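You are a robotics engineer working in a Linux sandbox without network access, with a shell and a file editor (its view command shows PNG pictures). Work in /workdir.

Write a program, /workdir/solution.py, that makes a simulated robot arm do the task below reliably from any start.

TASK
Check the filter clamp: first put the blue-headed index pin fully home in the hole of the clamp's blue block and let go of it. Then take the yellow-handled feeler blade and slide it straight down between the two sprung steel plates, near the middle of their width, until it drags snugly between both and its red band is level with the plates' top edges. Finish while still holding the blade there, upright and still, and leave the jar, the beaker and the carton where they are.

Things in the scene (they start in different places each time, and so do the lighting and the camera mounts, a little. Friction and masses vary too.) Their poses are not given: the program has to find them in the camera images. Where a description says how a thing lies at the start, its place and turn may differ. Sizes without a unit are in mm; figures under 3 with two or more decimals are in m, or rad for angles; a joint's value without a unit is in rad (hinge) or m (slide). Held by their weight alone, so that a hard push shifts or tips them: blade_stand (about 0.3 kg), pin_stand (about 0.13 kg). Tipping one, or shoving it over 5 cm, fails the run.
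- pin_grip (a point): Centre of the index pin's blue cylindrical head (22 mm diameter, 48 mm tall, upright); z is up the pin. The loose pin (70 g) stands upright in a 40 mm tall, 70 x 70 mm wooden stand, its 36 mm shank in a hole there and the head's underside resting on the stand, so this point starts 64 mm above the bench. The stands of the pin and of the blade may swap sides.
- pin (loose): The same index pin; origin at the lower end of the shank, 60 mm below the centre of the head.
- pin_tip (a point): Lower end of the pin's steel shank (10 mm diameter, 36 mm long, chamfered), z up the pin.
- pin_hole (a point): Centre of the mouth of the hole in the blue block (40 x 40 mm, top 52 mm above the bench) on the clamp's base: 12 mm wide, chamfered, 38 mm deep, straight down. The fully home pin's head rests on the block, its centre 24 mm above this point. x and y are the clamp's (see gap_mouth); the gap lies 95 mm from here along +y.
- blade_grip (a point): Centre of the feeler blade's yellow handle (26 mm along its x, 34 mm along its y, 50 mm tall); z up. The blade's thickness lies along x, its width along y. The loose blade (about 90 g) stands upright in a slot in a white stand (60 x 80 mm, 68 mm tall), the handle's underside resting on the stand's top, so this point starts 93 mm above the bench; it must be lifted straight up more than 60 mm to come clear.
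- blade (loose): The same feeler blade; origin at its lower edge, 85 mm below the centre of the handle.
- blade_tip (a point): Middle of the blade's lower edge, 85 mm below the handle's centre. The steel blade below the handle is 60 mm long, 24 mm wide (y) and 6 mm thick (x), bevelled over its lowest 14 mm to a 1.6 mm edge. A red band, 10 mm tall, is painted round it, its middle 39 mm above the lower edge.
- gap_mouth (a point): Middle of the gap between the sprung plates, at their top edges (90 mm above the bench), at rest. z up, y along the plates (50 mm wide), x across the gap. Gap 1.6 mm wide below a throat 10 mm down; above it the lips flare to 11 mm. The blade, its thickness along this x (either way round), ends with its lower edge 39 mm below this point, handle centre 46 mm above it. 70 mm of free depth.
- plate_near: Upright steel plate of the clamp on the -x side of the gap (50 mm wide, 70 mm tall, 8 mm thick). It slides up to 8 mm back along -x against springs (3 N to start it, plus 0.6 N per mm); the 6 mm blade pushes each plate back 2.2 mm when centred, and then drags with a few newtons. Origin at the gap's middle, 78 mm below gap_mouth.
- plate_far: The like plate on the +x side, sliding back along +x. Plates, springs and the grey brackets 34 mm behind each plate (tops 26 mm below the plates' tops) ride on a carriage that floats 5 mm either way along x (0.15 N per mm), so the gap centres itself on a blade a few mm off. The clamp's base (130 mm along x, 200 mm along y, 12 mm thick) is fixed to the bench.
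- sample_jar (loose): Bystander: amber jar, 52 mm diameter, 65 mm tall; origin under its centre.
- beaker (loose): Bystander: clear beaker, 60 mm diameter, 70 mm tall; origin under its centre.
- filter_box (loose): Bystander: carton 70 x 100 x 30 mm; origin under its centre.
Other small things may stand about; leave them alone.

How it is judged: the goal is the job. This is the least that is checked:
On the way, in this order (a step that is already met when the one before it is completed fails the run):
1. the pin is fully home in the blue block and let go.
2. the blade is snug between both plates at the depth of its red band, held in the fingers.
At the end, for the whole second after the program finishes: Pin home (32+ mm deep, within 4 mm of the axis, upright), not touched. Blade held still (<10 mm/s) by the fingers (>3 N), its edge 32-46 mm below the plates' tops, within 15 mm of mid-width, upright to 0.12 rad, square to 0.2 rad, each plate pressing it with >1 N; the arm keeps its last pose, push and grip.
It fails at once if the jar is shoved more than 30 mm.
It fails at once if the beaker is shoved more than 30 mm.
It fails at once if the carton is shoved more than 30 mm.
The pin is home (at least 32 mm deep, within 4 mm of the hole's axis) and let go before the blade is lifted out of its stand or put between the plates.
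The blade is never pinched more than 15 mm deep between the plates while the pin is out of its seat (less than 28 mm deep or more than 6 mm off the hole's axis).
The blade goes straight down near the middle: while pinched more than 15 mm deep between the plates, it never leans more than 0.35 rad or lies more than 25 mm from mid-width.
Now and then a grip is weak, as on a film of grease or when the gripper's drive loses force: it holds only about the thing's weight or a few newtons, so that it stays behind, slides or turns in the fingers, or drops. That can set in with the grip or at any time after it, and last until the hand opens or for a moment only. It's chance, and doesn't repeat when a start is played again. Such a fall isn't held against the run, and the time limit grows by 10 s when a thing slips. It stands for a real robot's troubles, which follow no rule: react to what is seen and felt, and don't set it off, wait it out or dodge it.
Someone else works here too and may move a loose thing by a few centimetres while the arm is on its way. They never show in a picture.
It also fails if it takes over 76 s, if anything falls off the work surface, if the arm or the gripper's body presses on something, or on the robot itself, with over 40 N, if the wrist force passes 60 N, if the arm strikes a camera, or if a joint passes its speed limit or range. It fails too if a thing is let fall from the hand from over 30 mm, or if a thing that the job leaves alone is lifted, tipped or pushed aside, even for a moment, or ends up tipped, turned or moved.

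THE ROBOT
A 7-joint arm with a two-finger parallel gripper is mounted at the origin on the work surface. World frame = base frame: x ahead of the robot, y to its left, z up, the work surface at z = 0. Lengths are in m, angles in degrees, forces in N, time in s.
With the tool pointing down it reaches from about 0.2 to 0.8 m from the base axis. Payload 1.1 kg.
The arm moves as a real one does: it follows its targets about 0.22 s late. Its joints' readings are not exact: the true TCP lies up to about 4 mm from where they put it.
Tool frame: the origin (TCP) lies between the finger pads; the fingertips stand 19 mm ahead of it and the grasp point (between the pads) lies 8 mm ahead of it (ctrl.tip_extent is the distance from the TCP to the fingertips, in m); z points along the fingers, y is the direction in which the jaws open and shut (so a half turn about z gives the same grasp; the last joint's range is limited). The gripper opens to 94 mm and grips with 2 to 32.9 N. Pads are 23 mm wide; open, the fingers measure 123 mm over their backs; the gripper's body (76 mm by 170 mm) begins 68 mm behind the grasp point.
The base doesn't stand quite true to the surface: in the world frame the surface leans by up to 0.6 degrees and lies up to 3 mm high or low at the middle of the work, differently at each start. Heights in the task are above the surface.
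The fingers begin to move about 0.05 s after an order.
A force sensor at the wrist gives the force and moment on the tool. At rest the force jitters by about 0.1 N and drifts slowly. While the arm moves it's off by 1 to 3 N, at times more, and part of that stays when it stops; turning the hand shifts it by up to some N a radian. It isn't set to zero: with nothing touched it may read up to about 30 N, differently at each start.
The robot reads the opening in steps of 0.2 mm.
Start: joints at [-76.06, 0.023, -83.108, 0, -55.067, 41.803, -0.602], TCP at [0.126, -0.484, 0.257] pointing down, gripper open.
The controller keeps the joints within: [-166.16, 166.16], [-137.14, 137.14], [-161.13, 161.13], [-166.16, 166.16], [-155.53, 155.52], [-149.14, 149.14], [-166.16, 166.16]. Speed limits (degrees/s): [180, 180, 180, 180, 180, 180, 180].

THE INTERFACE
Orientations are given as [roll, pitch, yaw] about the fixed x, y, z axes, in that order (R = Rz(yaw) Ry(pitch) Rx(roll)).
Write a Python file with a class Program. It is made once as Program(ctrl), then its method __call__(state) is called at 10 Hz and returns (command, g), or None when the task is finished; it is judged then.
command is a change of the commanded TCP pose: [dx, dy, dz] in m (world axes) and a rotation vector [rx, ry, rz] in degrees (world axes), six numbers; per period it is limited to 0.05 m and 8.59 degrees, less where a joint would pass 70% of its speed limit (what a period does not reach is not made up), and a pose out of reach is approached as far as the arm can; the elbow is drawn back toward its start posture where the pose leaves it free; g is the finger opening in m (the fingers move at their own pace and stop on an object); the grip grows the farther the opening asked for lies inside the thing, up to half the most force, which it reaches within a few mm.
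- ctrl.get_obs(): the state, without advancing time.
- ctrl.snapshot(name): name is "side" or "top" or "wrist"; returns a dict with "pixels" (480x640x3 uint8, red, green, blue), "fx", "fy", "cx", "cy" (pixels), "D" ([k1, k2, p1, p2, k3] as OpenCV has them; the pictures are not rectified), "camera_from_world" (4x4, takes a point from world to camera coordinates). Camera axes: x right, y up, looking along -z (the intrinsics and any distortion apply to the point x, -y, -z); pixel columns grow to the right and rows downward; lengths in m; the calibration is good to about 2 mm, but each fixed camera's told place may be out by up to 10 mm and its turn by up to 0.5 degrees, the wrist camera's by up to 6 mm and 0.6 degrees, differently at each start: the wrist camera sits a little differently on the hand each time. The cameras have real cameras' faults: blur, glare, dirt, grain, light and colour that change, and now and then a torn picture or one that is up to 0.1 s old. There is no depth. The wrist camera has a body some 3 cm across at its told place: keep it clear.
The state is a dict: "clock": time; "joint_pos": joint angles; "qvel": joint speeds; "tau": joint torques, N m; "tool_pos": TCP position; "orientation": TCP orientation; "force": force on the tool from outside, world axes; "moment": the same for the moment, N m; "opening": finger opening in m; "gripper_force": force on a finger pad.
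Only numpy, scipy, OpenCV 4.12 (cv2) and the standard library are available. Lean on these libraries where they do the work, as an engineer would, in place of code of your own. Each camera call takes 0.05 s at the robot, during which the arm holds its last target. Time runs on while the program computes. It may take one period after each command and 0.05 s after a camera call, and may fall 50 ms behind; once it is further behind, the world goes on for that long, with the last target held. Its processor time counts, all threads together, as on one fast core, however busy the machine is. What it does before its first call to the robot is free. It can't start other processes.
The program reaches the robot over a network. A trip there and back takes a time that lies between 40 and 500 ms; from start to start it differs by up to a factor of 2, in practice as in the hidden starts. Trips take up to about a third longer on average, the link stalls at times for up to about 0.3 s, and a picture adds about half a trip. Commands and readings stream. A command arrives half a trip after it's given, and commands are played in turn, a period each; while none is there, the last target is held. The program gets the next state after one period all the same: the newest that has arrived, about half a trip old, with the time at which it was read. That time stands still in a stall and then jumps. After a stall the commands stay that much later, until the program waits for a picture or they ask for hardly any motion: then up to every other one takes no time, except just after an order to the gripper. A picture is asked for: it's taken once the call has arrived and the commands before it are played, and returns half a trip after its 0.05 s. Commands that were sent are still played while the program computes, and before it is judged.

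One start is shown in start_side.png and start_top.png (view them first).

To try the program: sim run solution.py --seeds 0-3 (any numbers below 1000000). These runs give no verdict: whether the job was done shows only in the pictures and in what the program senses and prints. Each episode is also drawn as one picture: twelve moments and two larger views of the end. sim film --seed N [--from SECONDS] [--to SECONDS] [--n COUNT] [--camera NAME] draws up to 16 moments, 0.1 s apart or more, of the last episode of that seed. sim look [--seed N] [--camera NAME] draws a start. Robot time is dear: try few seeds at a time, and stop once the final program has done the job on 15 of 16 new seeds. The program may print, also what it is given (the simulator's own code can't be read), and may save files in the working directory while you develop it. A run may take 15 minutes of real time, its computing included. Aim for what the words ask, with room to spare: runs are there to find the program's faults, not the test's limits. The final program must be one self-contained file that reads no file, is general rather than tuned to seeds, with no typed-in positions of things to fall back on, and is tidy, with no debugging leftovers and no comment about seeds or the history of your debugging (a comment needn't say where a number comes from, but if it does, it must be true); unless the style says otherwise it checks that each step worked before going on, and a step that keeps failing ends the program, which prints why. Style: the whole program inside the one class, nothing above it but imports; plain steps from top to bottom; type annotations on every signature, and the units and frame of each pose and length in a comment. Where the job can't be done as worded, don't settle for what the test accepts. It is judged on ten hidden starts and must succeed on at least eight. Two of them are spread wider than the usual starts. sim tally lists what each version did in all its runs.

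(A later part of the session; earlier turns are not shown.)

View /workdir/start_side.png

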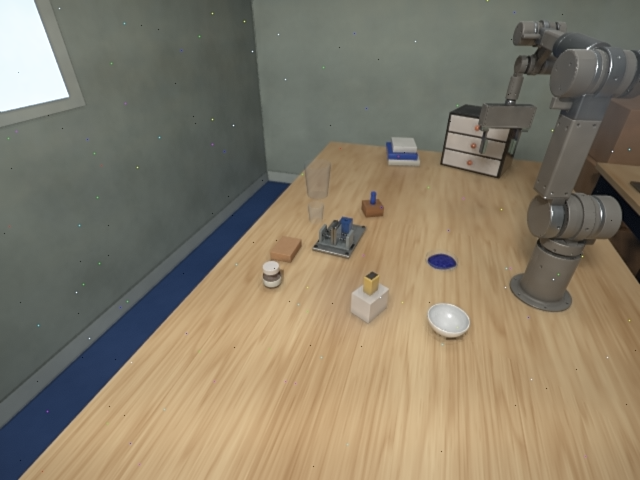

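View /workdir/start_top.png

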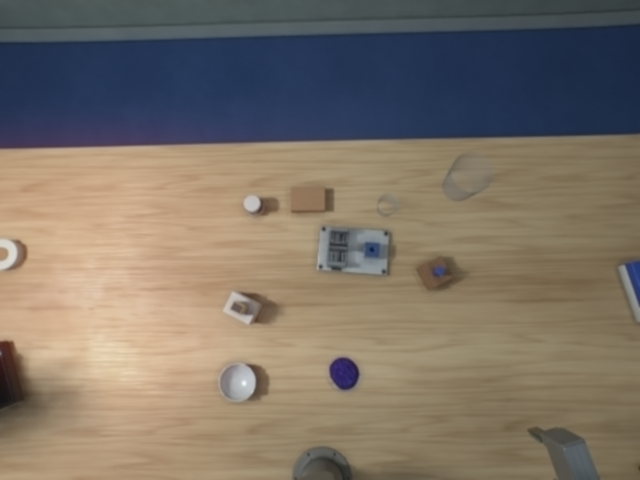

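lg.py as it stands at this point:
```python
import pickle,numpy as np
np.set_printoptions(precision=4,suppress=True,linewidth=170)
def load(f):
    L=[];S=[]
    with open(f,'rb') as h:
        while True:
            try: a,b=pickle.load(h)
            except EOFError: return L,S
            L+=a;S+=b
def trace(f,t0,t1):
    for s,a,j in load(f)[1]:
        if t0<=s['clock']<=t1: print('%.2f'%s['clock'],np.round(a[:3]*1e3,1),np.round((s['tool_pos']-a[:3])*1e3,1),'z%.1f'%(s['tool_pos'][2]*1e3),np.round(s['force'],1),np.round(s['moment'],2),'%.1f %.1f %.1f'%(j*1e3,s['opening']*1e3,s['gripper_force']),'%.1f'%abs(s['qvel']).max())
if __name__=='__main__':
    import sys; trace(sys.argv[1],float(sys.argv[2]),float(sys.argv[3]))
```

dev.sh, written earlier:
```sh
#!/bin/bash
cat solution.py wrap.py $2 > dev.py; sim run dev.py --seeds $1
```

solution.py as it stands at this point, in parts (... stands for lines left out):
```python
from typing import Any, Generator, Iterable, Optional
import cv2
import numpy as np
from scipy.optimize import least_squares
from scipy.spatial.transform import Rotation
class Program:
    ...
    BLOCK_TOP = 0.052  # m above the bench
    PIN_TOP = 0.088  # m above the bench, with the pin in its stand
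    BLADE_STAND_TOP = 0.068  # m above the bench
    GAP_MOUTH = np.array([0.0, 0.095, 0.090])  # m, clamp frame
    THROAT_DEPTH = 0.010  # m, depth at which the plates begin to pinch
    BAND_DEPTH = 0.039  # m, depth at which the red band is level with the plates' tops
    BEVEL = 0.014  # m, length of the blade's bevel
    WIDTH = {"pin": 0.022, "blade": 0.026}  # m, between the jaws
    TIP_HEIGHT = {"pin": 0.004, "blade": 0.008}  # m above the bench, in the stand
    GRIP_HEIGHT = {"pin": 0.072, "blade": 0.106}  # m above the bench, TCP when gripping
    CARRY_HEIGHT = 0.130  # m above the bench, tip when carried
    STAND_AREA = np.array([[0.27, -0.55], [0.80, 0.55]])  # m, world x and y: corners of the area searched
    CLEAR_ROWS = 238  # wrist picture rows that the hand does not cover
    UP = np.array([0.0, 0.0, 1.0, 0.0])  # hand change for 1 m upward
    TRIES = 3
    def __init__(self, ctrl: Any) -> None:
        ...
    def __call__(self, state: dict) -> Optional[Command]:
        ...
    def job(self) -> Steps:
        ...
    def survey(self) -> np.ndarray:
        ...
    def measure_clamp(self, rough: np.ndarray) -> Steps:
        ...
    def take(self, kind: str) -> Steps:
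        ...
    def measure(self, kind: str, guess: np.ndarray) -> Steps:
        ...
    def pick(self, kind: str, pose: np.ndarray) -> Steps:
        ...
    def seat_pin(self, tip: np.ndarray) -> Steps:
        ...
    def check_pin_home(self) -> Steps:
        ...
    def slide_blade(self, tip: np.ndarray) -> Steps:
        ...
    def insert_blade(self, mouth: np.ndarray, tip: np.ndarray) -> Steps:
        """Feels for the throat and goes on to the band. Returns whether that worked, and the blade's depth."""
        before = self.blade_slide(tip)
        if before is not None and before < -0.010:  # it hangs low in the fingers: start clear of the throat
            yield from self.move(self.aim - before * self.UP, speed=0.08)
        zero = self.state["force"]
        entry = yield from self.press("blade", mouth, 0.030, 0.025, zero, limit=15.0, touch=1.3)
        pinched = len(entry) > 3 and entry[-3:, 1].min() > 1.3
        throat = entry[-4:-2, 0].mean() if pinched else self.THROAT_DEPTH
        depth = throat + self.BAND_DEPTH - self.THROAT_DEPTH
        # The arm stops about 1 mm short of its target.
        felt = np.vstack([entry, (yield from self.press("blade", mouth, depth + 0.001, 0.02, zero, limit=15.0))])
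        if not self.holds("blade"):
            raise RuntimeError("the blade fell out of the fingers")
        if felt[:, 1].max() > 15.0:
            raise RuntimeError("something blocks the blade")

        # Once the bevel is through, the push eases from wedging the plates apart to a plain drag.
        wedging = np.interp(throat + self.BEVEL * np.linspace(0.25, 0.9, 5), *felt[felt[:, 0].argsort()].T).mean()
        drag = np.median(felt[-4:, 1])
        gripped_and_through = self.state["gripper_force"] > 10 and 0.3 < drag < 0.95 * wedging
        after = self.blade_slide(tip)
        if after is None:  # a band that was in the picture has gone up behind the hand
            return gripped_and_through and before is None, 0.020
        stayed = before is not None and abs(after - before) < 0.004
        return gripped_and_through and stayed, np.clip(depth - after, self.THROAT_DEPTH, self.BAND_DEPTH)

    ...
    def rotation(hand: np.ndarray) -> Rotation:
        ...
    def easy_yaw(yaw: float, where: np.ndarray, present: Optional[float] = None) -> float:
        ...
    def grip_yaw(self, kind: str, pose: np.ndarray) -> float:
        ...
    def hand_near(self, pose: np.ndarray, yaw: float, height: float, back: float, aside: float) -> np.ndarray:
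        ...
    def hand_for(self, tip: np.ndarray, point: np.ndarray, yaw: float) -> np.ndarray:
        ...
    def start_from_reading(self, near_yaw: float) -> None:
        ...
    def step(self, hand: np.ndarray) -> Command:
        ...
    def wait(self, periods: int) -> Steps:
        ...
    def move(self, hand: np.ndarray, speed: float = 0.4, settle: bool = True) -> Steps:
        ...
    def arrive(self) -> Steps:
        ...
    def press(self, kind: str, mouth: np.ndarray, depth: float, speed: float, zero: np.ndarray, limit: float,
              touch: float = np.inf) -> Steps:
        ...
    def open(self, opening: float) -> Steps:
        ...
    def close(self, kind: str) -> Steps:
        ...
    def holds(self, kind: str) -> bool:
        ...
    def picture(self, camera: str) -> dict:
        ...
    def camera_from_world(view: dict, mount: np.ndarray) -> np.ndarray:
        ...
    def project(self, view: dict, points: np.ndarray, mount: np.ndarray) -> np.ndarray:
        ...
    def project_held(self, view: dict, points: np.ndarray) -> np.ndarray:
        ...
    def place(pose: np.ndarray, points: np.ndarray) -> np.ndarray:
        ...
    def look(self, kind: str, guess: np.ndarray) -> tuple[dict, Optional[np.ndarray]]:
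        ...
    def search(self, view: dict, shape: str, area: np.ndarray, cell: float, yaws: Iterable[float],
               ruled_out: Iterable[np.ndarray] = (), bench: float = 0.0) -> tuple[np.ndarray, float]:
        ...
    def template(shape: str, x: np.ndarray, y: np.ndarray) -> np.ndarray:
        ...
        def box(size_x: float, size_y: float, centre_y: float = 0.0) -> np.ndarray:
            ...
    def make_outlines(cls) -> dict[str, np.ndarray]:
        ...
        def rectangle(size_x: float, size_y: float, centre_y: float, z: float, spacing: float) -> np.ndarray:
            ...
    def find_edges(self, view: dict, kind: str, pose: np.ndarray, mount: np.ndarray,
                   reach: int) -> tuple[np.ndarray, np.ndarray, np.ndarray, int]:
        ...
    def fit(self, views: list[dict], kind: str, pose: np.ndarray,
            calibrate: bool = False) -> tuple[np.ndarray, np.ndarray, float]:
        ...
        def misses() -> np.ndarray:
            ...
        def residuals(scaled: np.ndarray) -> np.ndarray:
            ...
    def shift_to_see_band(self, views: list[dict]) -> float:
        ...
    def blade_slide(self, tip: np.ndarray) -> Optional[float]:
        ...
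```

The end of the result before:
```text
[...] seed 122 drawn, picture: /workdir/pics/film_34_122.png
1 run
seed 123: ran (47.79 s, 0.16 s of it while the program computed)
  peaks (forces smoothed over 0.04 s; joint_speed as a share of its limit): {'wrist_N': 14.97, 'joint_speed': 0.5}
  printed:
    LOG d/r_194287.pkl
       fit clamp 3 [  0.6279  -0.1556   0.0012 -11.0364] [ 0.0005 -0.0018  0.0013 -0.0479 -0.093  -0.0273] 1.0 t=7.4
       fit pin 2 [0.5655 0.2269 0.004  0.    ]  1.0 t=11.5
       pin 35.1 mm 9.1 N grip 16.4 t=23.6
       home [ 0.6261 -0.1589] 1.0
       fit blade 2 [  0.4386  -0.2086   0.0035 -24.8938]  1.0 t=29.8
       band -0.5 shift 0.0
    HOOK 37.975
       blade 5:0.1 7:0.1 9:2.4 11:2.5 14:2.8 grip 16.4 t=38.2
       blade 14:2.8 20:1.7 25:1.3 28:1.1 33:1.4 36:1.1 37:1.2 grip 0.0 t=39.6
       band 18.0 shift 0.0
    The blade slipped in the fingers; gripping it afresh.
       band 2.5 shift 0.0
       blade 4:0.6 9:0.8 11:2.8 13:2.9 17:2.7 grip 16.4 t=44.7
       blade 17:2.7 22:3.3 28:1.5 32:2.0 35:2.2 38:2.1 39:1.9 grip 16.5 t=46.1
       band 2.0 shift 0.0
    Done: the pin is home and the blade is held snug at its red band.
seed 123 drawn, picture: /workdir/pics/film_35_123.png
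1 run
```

```bash
cd /workdir; python3 lg.py d/r_192909.pkl 35.5 39 | awk 'NR%2==0'; sim film --seed 120 --from 35.8 --to 38.8 --n 16 --camera wrist; python3 lg.py d/r_193599.pkl 35.3 37.2
```

View /workdir/pics/film_33_120.png

```text
35.59 [624.9  35.2 198.5] [-1.1  0.7 10.2] z208.7 [-2.1 -1.1 -3.1] [-0.01  0.   -0.02] 16.0 25.9 16.4 4.5
35.88 [624.9  35.2 198.5] [-0.2 -0.3  3.4] z201.9 [-2.2 -1.1 -2.3] [-0.01  0.   -0.03] 16.0 25.9 16.4 1.3
36.33 [624.9  35.2 203.8] [ 0.2 -0.5 -4. ] z199.8 [-2.4 -1.2 -1.1] [-0.01 -0.01 -0.02] 16.0 26.5 0.0 0.1
36.57 [624.9  35.2 209. ] [ 0.2 -0.2 -9.3] z199.8 [-2.4 -1.1 -1.2] [-0.    0.   -0.02] 16.0 26.5 0.0 0.7
36.76 [624.9  35.2 209. ] [-0.9 -0.1 -9.1] z199.9 [-2.5 -1.1 -1.6] [-0.01  0.01 -0.02] 16.0 26.5 0.0 3.0
36.96 [624.9  35.2 209. ] [ 0.1 -0.1 -3.6] z205.5 [-2.5 -1.  -1.5] [-0.   -0.01 -0.02] 16.0 26.5 0.0 2.5
37.17 [624.9  35.2 206.5] [ 0.  -0.1  1. ] z207.5 [-2.3 -0.9 -1.3] [-0.01 -0.   -0.02] 16.0 26.5 0.0 0.5
37.36 [624.9  35.2 201.5] [-0.  -0.1  6.4] z207.9 [-2.4 -1.1 -1.5] [-0.01 -0.   -0.02] 16.0 26.5 0.0 0.1
37.57 [624.9  35.2 196.5] [-0.  -0.1 11.4] z207.9 [-2.6 -1.2 -1.5] [-0.    0.02 -0.02] 16.0 26.5 0.0 0.9
37.76 [624.7  35.3 191.5] [ 1.4 -0.1 14.8] z206.3 [-1.9 -1.  -0.9] [-0.01 -0.   -0.02] 16.0 26.5 0.0 3.5
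37.95 [624.7  35.3 186.5] [-0.2 -0.2 13.7] z200.2 [-2.  -1.1 -1. ] [-0.01  0.   -0.02] 16.0 26.5 0.0 3.2
38.15 [624.8  35.3 181.5] [ 0.  -0.2 14.1] z195.6 [-2.6 -1.2 -0.9] [-0.01  0.   -0.02] 16.0 26.5 0.0 2.5
38.37 [624.8  35.3 176.5] [ 0.3 -0.2 14.8] z191.3 [-1.9 -1.  -0.8] [-0.01 -0.01 -0.02] 16.0 26.5 0.0 2.1
38.57 [624.7  35.3 171.5] [ 0.1 -0.2 12.9] z184.4 [-2.5 -1.1 -1.2] [-0.01  0.   -0.02] 16.0 26.5 0.0 2.2
38.77 [624.7  35.3 166.5] [ 0.1 -0.2 13.6] z180.1 [-2.4 -1.2 -1.2] [-0.01  0.   -0.03] 16.0 26.5 0.0 1.4
38.95 [624.7  35.3 161.5] [ 0.1 -0.2 14.6] z176.2 [-2.2 -1.  -1.2] [-0.01 -0.   -0.02] 16.0 26.5 0.0 2.0
picture: /workdir/pics/part_2_120.png
35.36 [529.6   9.4 196.6] [ 1.8  3.3 25.6] z222.2 [-2.3  3.8 -1.9] [ 0.02  0.03 -0.03] 16.0 25.9 16.4 7.6
35.45 [529.6   9.4 196.6] [ 0.1  1.5 19.4] z216.1 [-3.3  3.8 -1.8] [ 0.02  0.04 -0.03] 16.0 25.9 16.4 7.5
35.55 [529.6   9.4 196.6] [-1.1  0.4 13.5] z210.1 [-3.7  3.5 -1.8] [ 0.02  0.05 -0.03] 16.0 25.9 16.4 6.0
35.65 [529.6   9.4 196.6] [-0.5 -0.1  9. ] z205.6 [-3.   3.9 -1.8] [ 0.03  0.03 -0.03] 16.0 25.9 16.4 3.8
35.75 [529.6   9.4 196.6] [-0.3 -0.4  5.1] z201.7 [-2.6  3.7 -1.9] [ 0.04  0.03 -0.04] 16.0 25.9 16.4 2.0
35.81 [529.6   9.4 196.6] [-0.3 -0.5  3.6] z200.2 [-2.8  3.7 -1.9] [ 0.04  0.03 -0.04] 16.0 25.9 16.4 1.2
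35.95 [529.6   9.4 199. ] [ 0.2 -0.3 -0.2] z198.8 [-3.4  3.9 -0.8] [ 0.04  0.03 -0.03] 16.0 26.7 0.0 0.8
36.40 [529.6   9.4 203.6] [ 0.4 -0.2 -5.8] z197.8 [-3.   4.   0.2] [ 0.02  0.04 -0.02] 16.0 25.9 16.4 0.1
36.46 [529.6   9.4 210.6] [  0.4  -0.2 -12.8] z197.8 [-3.   4.1  0.1] [ 0.03  0.03 -0.03] 16.0 25.9 16.4 0.1
36.60 [529.6   9.4 215.3] [  0.4  -0.2 -17.5] z197.8 [-3.1  3.9  0.2] [ 0.03  0.04 -0.02] 16.0 25.9 16.4 0.1
36.68 [529.6   9.4 217.6] [  0.4  -0.2 -19.8] z197.8 [-3.2  4.   0.2] [ 0.03  0.05 -0.02] 16.0 25.9 16.4 0.1
36.79 [529.6   9.4 217.6] [  0.4  -0.2 -19.8] z197.8 [-3.   4.   0.2] [ 0.03  0.03 -0.02] 16.0 25.9 16.4 0.4
36.91 [529.6   9.4 217.6] [ -1.1  -0.2 -19.6] z198.0 [-3.   4.3 -2.6] [ 0.12 -0.04 -0.02] 16.0 25.9 16.4 4.3
37.00 [529.6   9.4 217.6] [ -1.7  -0.2 -16.2] z201.5 [-2.6  3.8 -2.6] [ 0.03  0.04 -0.03] 16.0 25.9 16.4 6.4
37.10 [529.6   9.4 217.6] [ -0.8  -0.2 -10.7] z206.9 [-2.8  3.9 -1.6] [ 0.04  0.01 -0.04] 16.0 25.9 16.4 5.9
37.17 [529.6   9.4 217.6] [-0.4 -0.2 -7.4] z210.3 [-2.8  4.2 -1.7] [ 0.04  0.02 -0.03] 16.0 25.9 16.4 3.9
```

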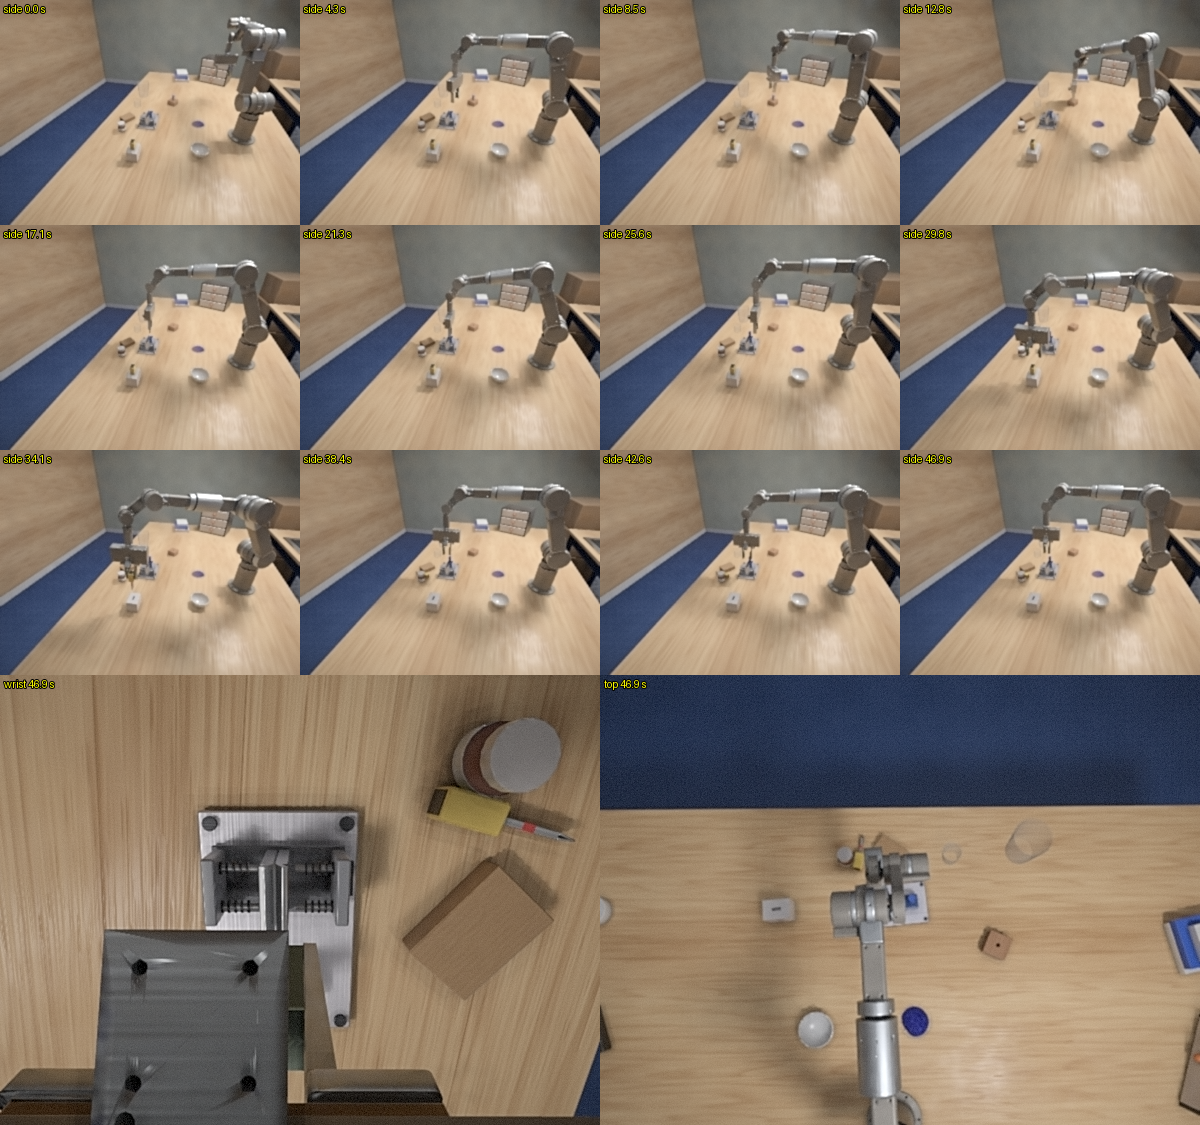

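```bash
cd /workdir; python3 - <<'E'
s=open('solution.py').read()
s=s.replace('''        if before is not None and before < -0.010:  # it hangs low in the fingers: start clear of the throat
            yield from self.move(self.aim - before * self.UP, speed=0.08)
''','''        if before is not None and before < -0.009:  # it hangs low in the fingers: stand it in the throat
            standing = self.THROAT_DEPTH + 0.004
            yield from self.move(mouth - max(standing + before, -0.010) * self.UP, speed=0.04, settle=False)
            return False, standing

''')
s=s.replace('''        before = self.blade_slide(tip)
        if before''','''        if not self.holds("blade"):
            raise RuntimeError("the blade fell out of the fingers")
        before = self.blade_slide(tip)
        if before''')
s=s.replace('''        if not self.holds("blade"):
            raise RuntimeError("the blade fell out of the fingers")
        if felt[:, 1]''','''        if felt[:, 1]''')
open('solution.py','w').write(s)
E
./dev.sh 120 h_c.py; ./dev.sh 122 h_d.py
```

```text
seed 120: ran (44.52 s, 0.19 s of it while the program computed)
  peaks (forces smoothed over 0.04 s; joint_speed as a share of its limit): {'wrist_N': 2.41, 'joint_speed': 0.43}
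  printed:
    LOG d/r_195288.pkl
       fit clamp 1 [ 0.6322 -0.0597 -0.0014  4.8952]  0.71 t=5.1
       fit clamp 3 [ 0.6316 -0.0609  0.0013  4.7517] [-0.0011  0.0002  0.002   0.0264 -0.0651 -0.0039] 0.97 t=7.1
       fit pin 2 [ 0.496  -0.3208 -0.0046  0.    ]  1.0 t=10.7
       pin 42.1 mm -0.0 N grip 16.5 t=22.9
       fit clamp 1 [ 0.63   -0.0586 -0.0002  4.6423]  0.66 t=25.2
       fit pin 1 [ 0.6298 -0.0597  0.0104  4.6423]  0.6 t=25.2
       fit blade 2 [ 0.6116  0.3426 -0.006   4.0874]  1.0 t=29.1
    HOOK 35.875
       band -11.0 shift 0.0
    The blade slipped in the fingers; gripping it afresh.
       band -6.0 shift 0.0
       blade 10:0.4 13:1.3 15:2.4 17:2.5 20:2.7 grip 16.3 t=41.5
       blade 20:2.7 24:3.1 32:1.6 36:1.4 40:1.7 42:1.9 43:1.9 grip 16.3 t=42.9
       band -6.0 shift 0.0
    Done: the pin is home and the blade is held snug at its red band.
seed 120 drawn, picture: /workdir/pics/film_36_120.png
1 run
seed 122: ran (44.45 s, 0.12 s of it while the program computed)
  peaks (forces smoothed over 0.04 s; joint_speed as a share of its limit): {'wrist_N': 17.89, 'joint_speed': 0.45}
  printed:
    LOG d/r_195925.pkl
       fit clamp 3 [  0.512   -0.084   -0.0021 -10.7772] [ 0.0033 -0.0011 -0.0034 -0.165   0.0236  0.0265] 1.0 t=7.3
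       fit pin 2 [ 0.5779 -0.2552 -0.0015  0.    ]  1.0 t=11.0
       pin 36.6 mm 8.7 N grip 16.5 t=22.4
       home [ 0.1653 -1.4828] 1.0
       fit blade 2 [  0.6085   0.3694  -0.0001 -21.4649]  1.0 t=28.7
    HOOK 35.55
       band -21.0 shift 0.0
    The blade slipped in the fingers; gripping it afresh.
       band 2.0 shift 0.0
       blade 1:0.1 5:0.4 8:2.8 10:2.4 13:2.6 grip 16.5 t=41.4
       blade 13:2.6 18:2.7 24:1.4 28:1.5 32:1.6 35:1.8 35:1.8 grip 16.5 t=42.7
       band -1.0 shift 0.0
    Done: the pin is home and the blade is held snug at its red band.
seed 122 drawn, picture: /workdir/pics/film_37_122.png
1 run
```

```bash
cd /workdir; sim run solution.py --seeds 500-507
```

```text
seed 500: ran (43.42 s, 0.08 s of it while the program computed)
  peaks (forces smoothed over 0.04 s; joint_speed as a share of its limit): {'wrist_N': 9.81, 'joint_speed': 0.44}
  printed:
    Done: the pin is home and the blade is held snug at its red band.
seed 501: ran (42.49 s, 0.15 s of it while the program computed)
  peaks (forces smoothed over 0.04 s; joint_speed as a share of its limit): {'wrist_N': 16.59, 'joint_speed': 0.46}
  printed:
    Done: the pin is home and the blade is held snug at its red band.
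seed 502: ran (50.68 s, 0.07 s of it while the program computed)
  peaks (forces smoothed over 0.04 s; joint_speed as a share of its limit): {'wrist_N': 22.57, 'joint_speed': 0.47}
  printed:
    The blade slipped from the fingers; looking for it again.
    Done: the pin is home and the blade is held snug at its red band.
seed 503: ran (42.03 s, 0.08 s of it while the program computed)
  peaks (forces smoothed over 0.04 s; joint_speed as a share of its limit): {'wrist_N': 11.54, 'joint_speed': 0.45}
  printed:
    Done: the pin is home and the blade is held snug at its red band.
seed 504: ran (39.33 s, 0.13 s of it while the program computed)
  peaks (forces smoothed over 0.04 s; joint_speed as a share of its limit): {'wrist_N': 14.83, 'joint_speed': 0.43}
  printed:
    Done: the pin is home and the blade is held snug at its red band.
seed 505: ran (40.27 s, 0.07 s of it while the program computed)
  peaks (forces smoothed over 0.04 s; joint_speed as a share of its limit): {'wrist_N': 10.01, 'joint_speed': 0.46}
  printed:
    Done: the pin is home and the blade is held snug at its red band.
seed 506: ran (40.85 s, 0.13 s of it while the program computed)
  peaks (forces smoothed over 0.04 s; joint_speed as a share of its limit): {'wrist_N': 9.64, 'joint_speed': 0.45}
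  printed:
    Done: the pin is home and the blade is held snug at its red band.
seed 507: ran (40.98 s, 0.07 s of it while the program computed)
  peaks (forces smoothed over 0.04 s; joint_speed as a share of its limit): {'wrist_N': 14.88, 'joint_speed': 0.44}
  printed:
    Done: the pin is home and the blade is held snug at its red band.
seed 500 drawn, picture: /workdir/pics/film_45_500.png
seed 501 drawn, picture: /workdir/pics/film_45_501.png
seed 502 drawn, picture: /workdir/pics/film_45_502.png
seed 503 drawn, picture: /workdir/pics/film_45_503.png
seed 504 drawn, picture: /workdir/pics/film_45_504.png
seed 505 drawn, picture: /workdir/pics/film_45_505.png
seed 506 drawn, picture: /workdir/pics/film_45_506.png
seed 507 drawn, picture: /workdir/pics/film_45_507.png
8 run
```

```bash
cd /workdir; sim run solution.py --seeds 508-515; python3 - <<'E'
import cv2,glob,numpy as np
fs=[sorted(glob.glob(f'pics/film_*_{s}.png'))[-1] for s in range(500,516)]
ims=[cv2.imread(f) for f in fs]
cv2.imwrite('m.png',np.vstack([np.hstack([i[675:1035,110:470] for i in ims[r:r+4]]) for r in range(0,16,4)]))
cv2.imwrite('m2.png',np.vstack([np.hstack([i[775:1075,680:1120] for i in ims[r:r+4]]) for r in range(0,16,4)]))
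E
```

View /workdir/m.png

View /workdir/m2.png

```text
seed 508: ran (42.33 s, 0.07 s of it while the program computed)
  peaks (forces smoothed over 0.04 s; joint_speed as a share of its limit): {'wrist_N': 18.06, 'joint_speed': 0.46}
  printed:
    Done: the pin is home and the blade is held snug at its red band.
seed 509: ran (40.08 s, 0.06 s of it while the program computed)
  peaks (forces smoothed over 0.04 s; joint_speed as a share of its limit): {'wrist_N': 14.7, 'joint_speed': 0.44}
  printed:
    Done: the pin is home and the blade is held snug at its red band.
seed 510: ran (39.05 s, 0.09 s of it while the program computed)
  peaks (forces smoothed over 0.04 s; joint_speed as a share of its limit): {'wrist_N': 14.22, 'joint_speed': 0.45}
  printed:
    Done: the pin is home and the blade is held snug at its red band.
seed 511: ran (44.13 s, 0.07 s of it while the program computed)
  peaks (forces smoothed over 0.04 s; joint_speed as a share of its limit): {'wrist_N': 9.3, 'joint_speed': 0.47}
  printed:
    Done: the pin is home and the blade is held snug at its red band.
seed 512: ran (39.02 s, 0.07 s of it while the program computed)
  peaks (forces smoothed over 0.04 s; joint_speed as a share of its limit): {'wrist_N': 14.72, 'joint_speed': 0.45}
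  printed:
    Done: the pin is home and the blade is held snug at its red band.
seed 513: ran (54.88 s, 0.08 s of it while the program computed)
  peaks (forces smoothed over 0.04 s; joint_speed as a share of its limit): {'wrist_N': 14.88, 'joint_speed': 0.45}
  printed:
    The pin slipped from the fingers; looking for it again.
    The blade slipped in the fingers; gripping it afresh.
    Done: the pin is home and the blade is held snug at its red band.
seed 514: ran (42.57 s, 0.14 s of it while the program computed)
  peaks (forces smoothed over 0.04 s; joint_speed as a share of its limit): {'wrist_N': 13.6, 'joint_speed': 0.48}
  printed:
    Done: the pin is home and the blade is held snug at its red band.
seed 515: ran (42.11 s, 0.1 s of it while the program computed)
  peaks (forces smoothed over 0.04 s; joint_speed as a share of its limit): {'wrist_N': 12.82, 'joint_speed': 0.44}
  printed:
    Done: the pin is home and the blade is held snug at its red band.
seed 508 drawn, picture: /workdir/pics/film_53_508.png
seed 509 drawn, picture: /workdir/pics/film_53_509.png
seed 510 drawn, picture: /workdir/pics/film_53_510.png
seed 511 drawn, picture: /workdir/pics/film_53_511.png
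seed 512 drawn, picture: /workdir/pics/film_53_512.png
seed 513 drawn, picture: /workdir/pics/film_53_513.png
seed 514 drawn, picture: /workdir/pics/film_53_514.png
seed 515 drawn, picture: /workdir/pics/film_53_515.png
8 run
```

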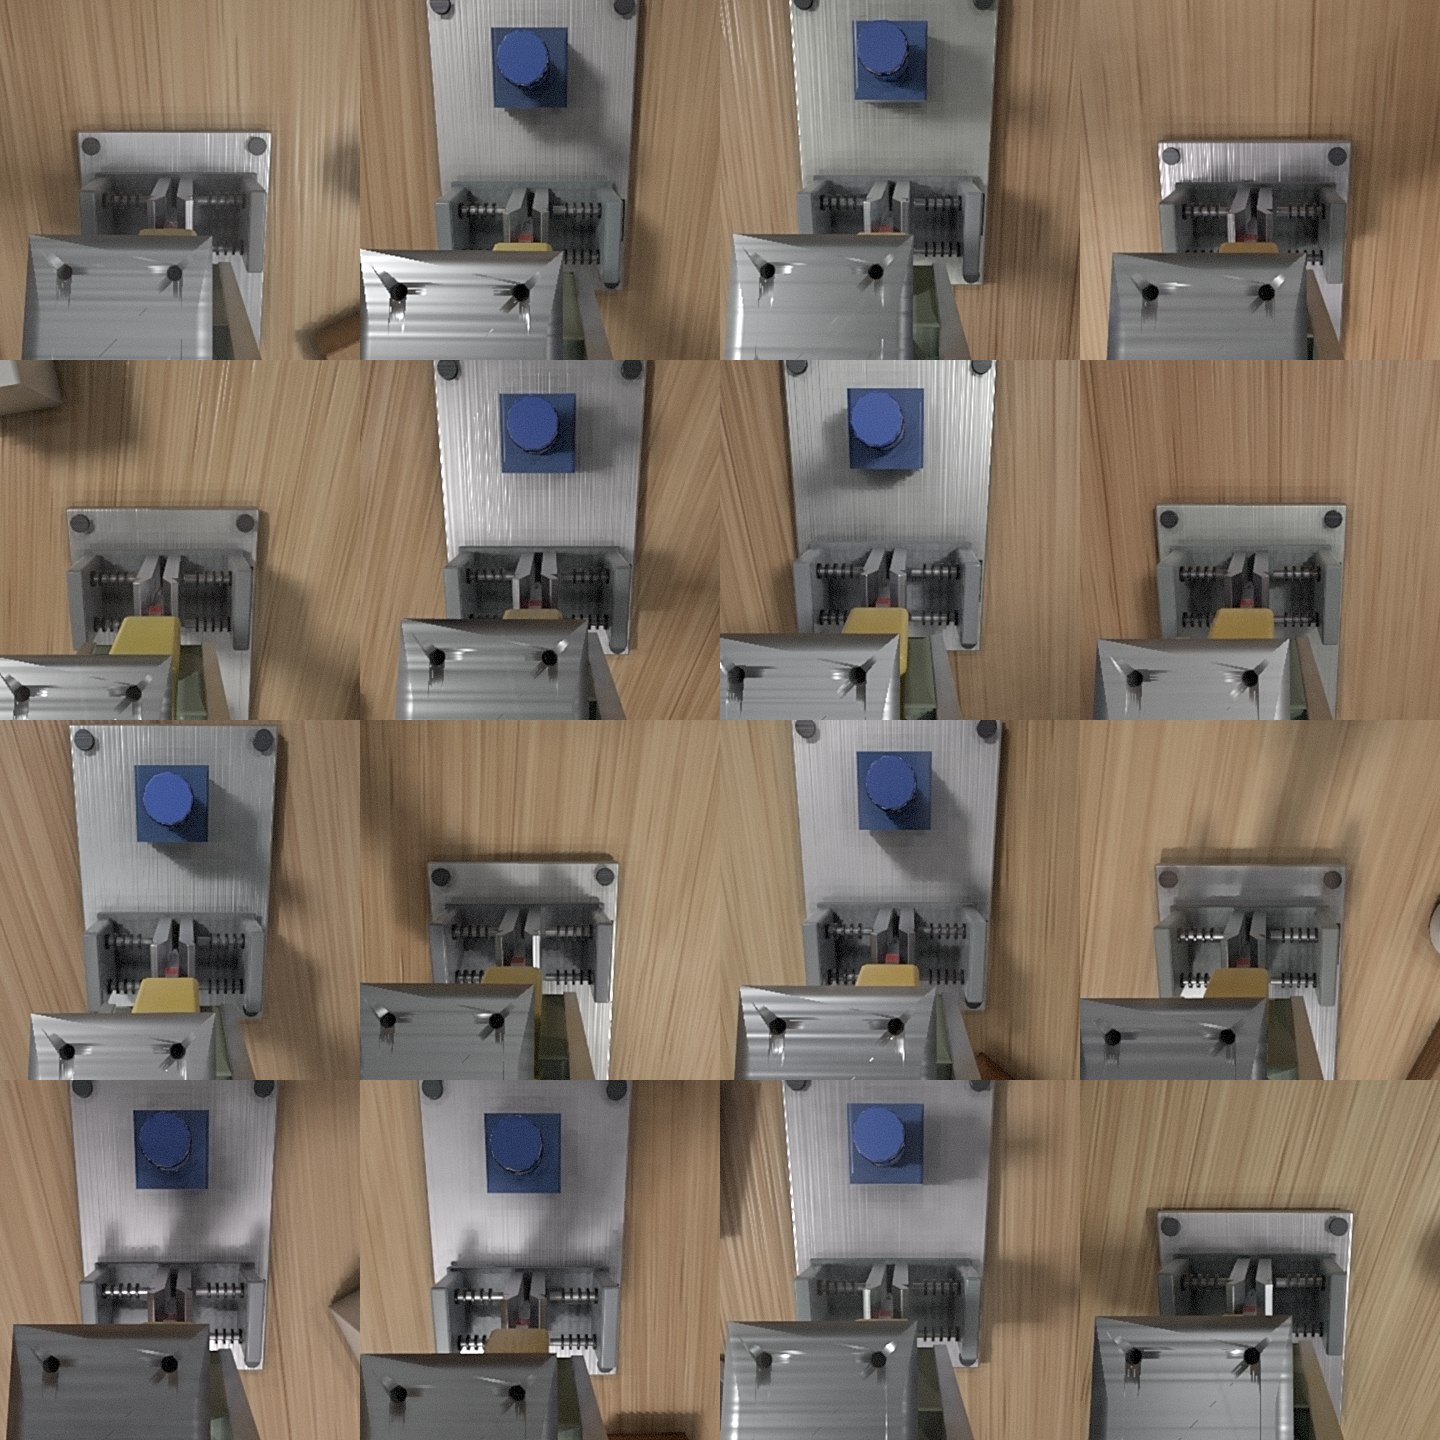

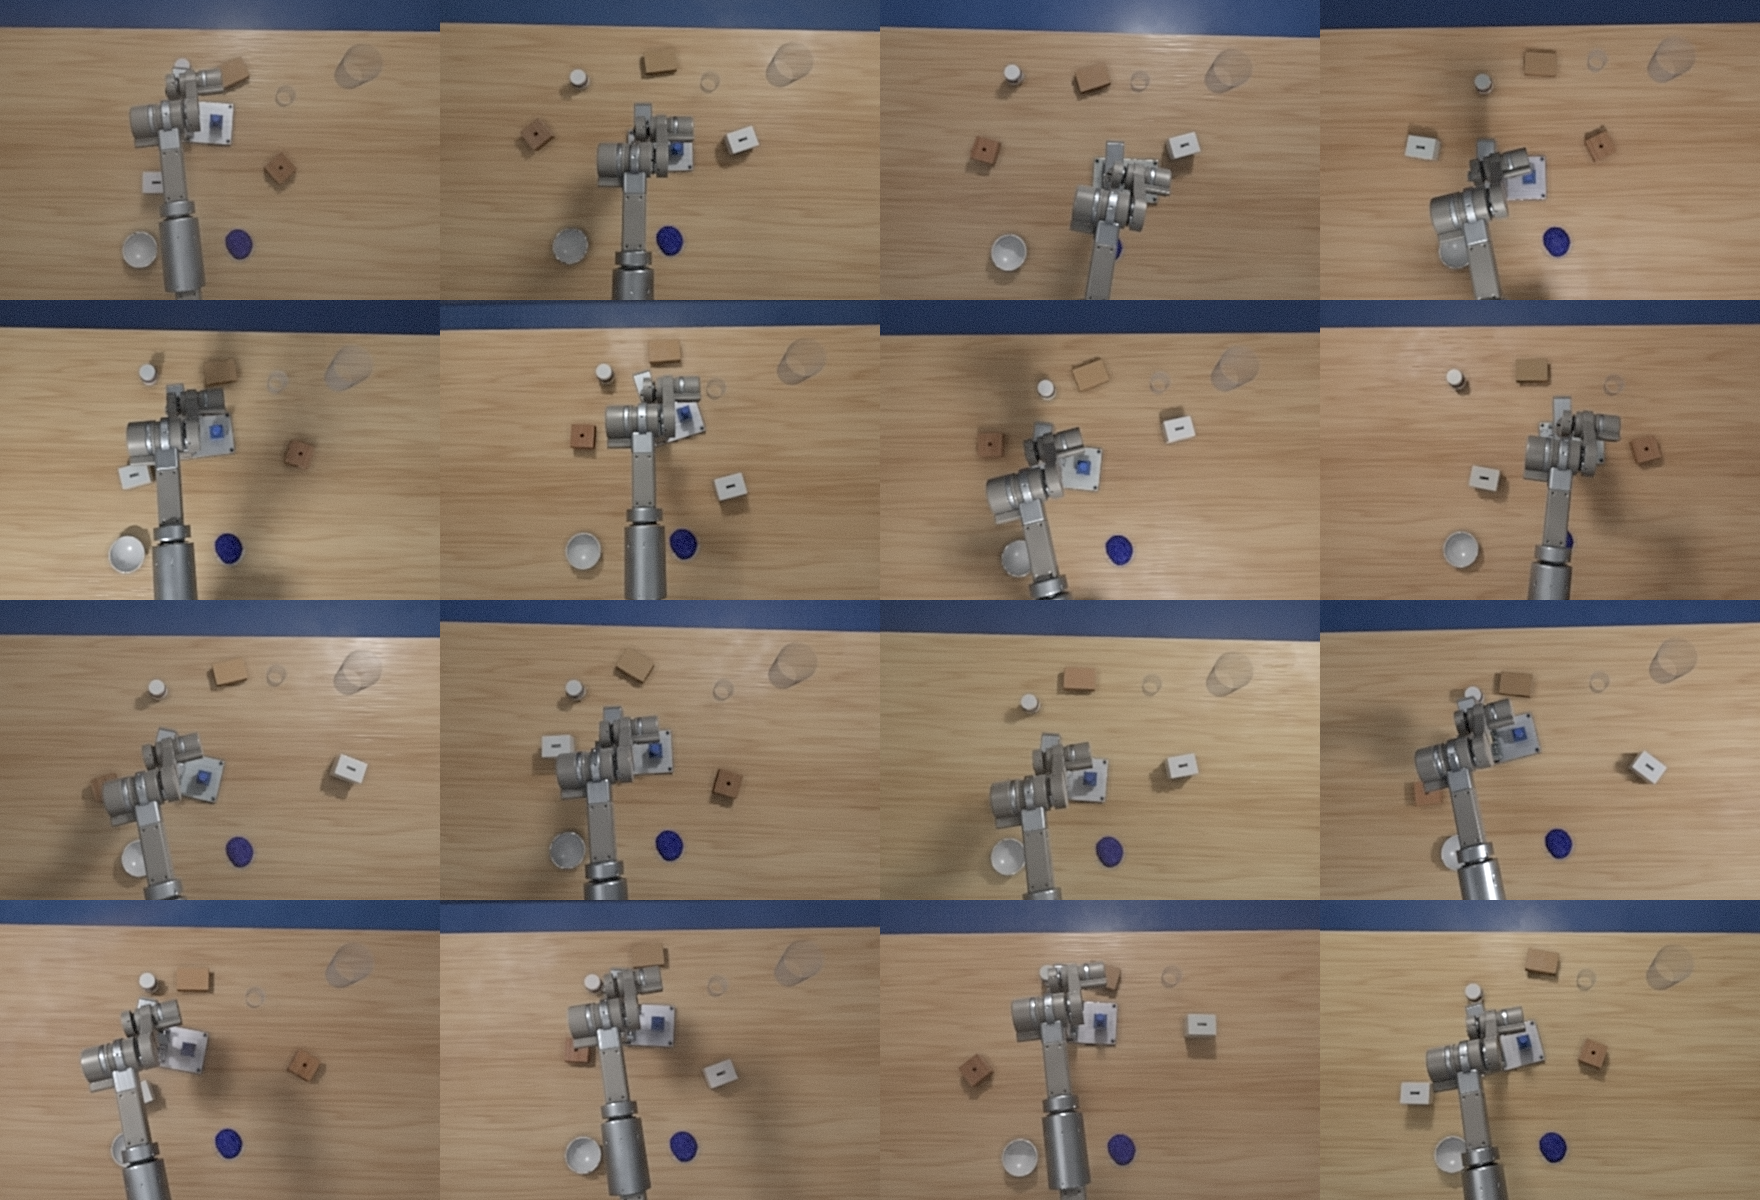

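```bash
cd /workdir; sim tally solution.py; sed -n 178,228p solution.py; awk 'length>120' solution.py; grep -nE "seed|open\(.*['\"]r|pickle" solution.py; mkdir -p dev_files; mv t?.py h_*.py probe*.py fit*.py feat.py coarse.py mont.py lg.py wrap.py dev.py dev.sh v1.py o.txt m*.png d top dev_files/; rm -rf __pycache__; ls
```

```text
versions 1-3: 7 runs
version 4, dev.py: 8 runs, on seeds 100-107; peak wrist force 16 N, highest fall 0 mm, largest shift of a thing to be left alone 4 mm
version 5, dev.py: 12 runs, on seeds 108-119; peak wrist force 17 N, highest fall 50 mm, largest shift of a thing to be left alone 5 mm
version 6, dev.py: 1 runs, on seeds 113; peak wrist force 9 N, highest fall 0 mm, largest shift of a thing to be left alone 2 mm
version 7, dev.py: 1 runs, on seeds 111; peak wrist force 13 N, highest fall 72 mm, largest shift of a thing to be left alone 4 mm
version 8, dev.py: 1 runs, on seeds 103; peak wrist force 18 N, highest fall 0 mm, largest shift of a thing to be left alone 2 mm
version 9, dev.py: 2 runs, on seeds 120-121; peak wrist force 4 N, highest fall 110 mm, largest shift of a thing to be left alone 4 mm
version 10, dev.py: 1 runs, on seeds 120; peak wrist force 2 N, highest fall 22 mm, largest shift of a thing to be left alone 5 mm
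version 11, dev.py: 1 runs, on seeds 122; peak wrist force 18 N, highest fall 13 mm, largest shift of a thing to be left alone 2 mm
version 12, dev.py: 1 runs, on seeds 123; peak wrist force 15 N, highest fall 0 mm, largest shift of a thing to be left alone 3 mm
version 13, dev.py: 1 runs, on seeds 120; peak wrist force 2 N, highest fall 7 mm, largest shift of a thing to be left alone 2 mm
version 14, dev.py: 1 runs, on seeds 122; peak wrist force 18 N, highest fall 13 mm, largest shift of a thing to be left alone 2 mm
version 15, solution.py as it stands: 16 runs, on seeds 500-515; peak wrist force 23 N, highest fall 1 mm, largest shift of a thing to be left alone 4 mm
        for shift in ((0, 0), (4, 0), (-4, 0), (0, 4), (0, -4), (8, 0), (-8, 0)):  # mm, tool x and y
            spot = mouth + np.r_[self.rotation(mouth).apply([*shift, 0]) / 1000, 0]
            if any(shift):
                print("The pin met the block's top; trying a little to the side.")
                yield from self.move(self.aim + 0.008 * self.UP, speed=0.05, settle=False)
                yield from self.move(np.r_[spot[:2], self.aim[2:]])
            zero = self.state["force"]
            for depth, speed in ((0.004, 0.025), (0.031, 0.04), (0.043, 0.008)):  # into the mouth, down, home
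                felt = yield from self.press("pin", spot, depth, speed, zero, limit=5.0)
                if felt[-1, 1] > 5.0:
                    break
            if felt[-1, 0] > 0.010 or not self.holds("pin"):
                break
        else:
            raise RuntimeError("the pin does not enter the hole")

        yield from self.open(0.045)
        yield from self.move(mouth + 0.04 * self.UP, speed=0.2, settle=False)

    def check_pin_home(self) -> Steps:
        """Seen at a slant, the pin's top lies over the hole only if it is both in the hole and fully down."""
        for aside in (0.11, -0.08, 0.09):  # m, tool y
            yield from self.move(self.hand_near(self.clamp, self.aim[3], 0.19, 0.06, aside))
            view = self.picture("wrist")
            home = self.fit([view], "clamp", self.clamp)[0]
            home[2] += 0.012  # m, the block is this much taller than the pin's stand
            pin, _, share = self.fit([view], "pin", home)
            if share > 0.5 and np.linalg.norm(pin[:2] - home[:2]) < 0.003:
                return
        raise RuntimeError("the pin is not home in the block")

    def slide_blade(self, tip: np.ndarray) -> Steps:
        """Slides the blade down to its band; if it slips in the fingers, grips it afresh and starts over."""
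        gap = self.place(self.clamp, self.GAP_MOUTH)
        mouth = self.hand_for(tip, gap, self.easy_yaw(self.clamp[3] + 90, gap, self.aim[3]))
        yield from self.move(np.r_[mouth[:2], self.aim[2], mouth[3]], settle=False)

        for _ in range(self.TRIES):
            yield from self.move(mouth + 0.010 * self.UP, speed=0.08)
            snug, depth = yield from self.insert_blade(mouth, tip)
            if snug:
                return
            print("The blade slipped in the fingers; gripping it afresh.")
            yield from self.open(0.036)  # only a little, so that the blade cannot topple
            yield from self.move(mouth - depth * self.UP, speed=0.06)
            yield from self.close("blade")
        raise RuntimeError("the blade keeps slipping in the fingers")

    def insert_blade(self, mouth: np.ndarray, tip: np.ndarray) -> Steps:
        """Feels for the throat and goes on to the band. Returns whether that worked, and the blade's depth."""
        if not self.holds("blade"):
dev_files
pics
solution.py
start_side.png
start_top.png
```

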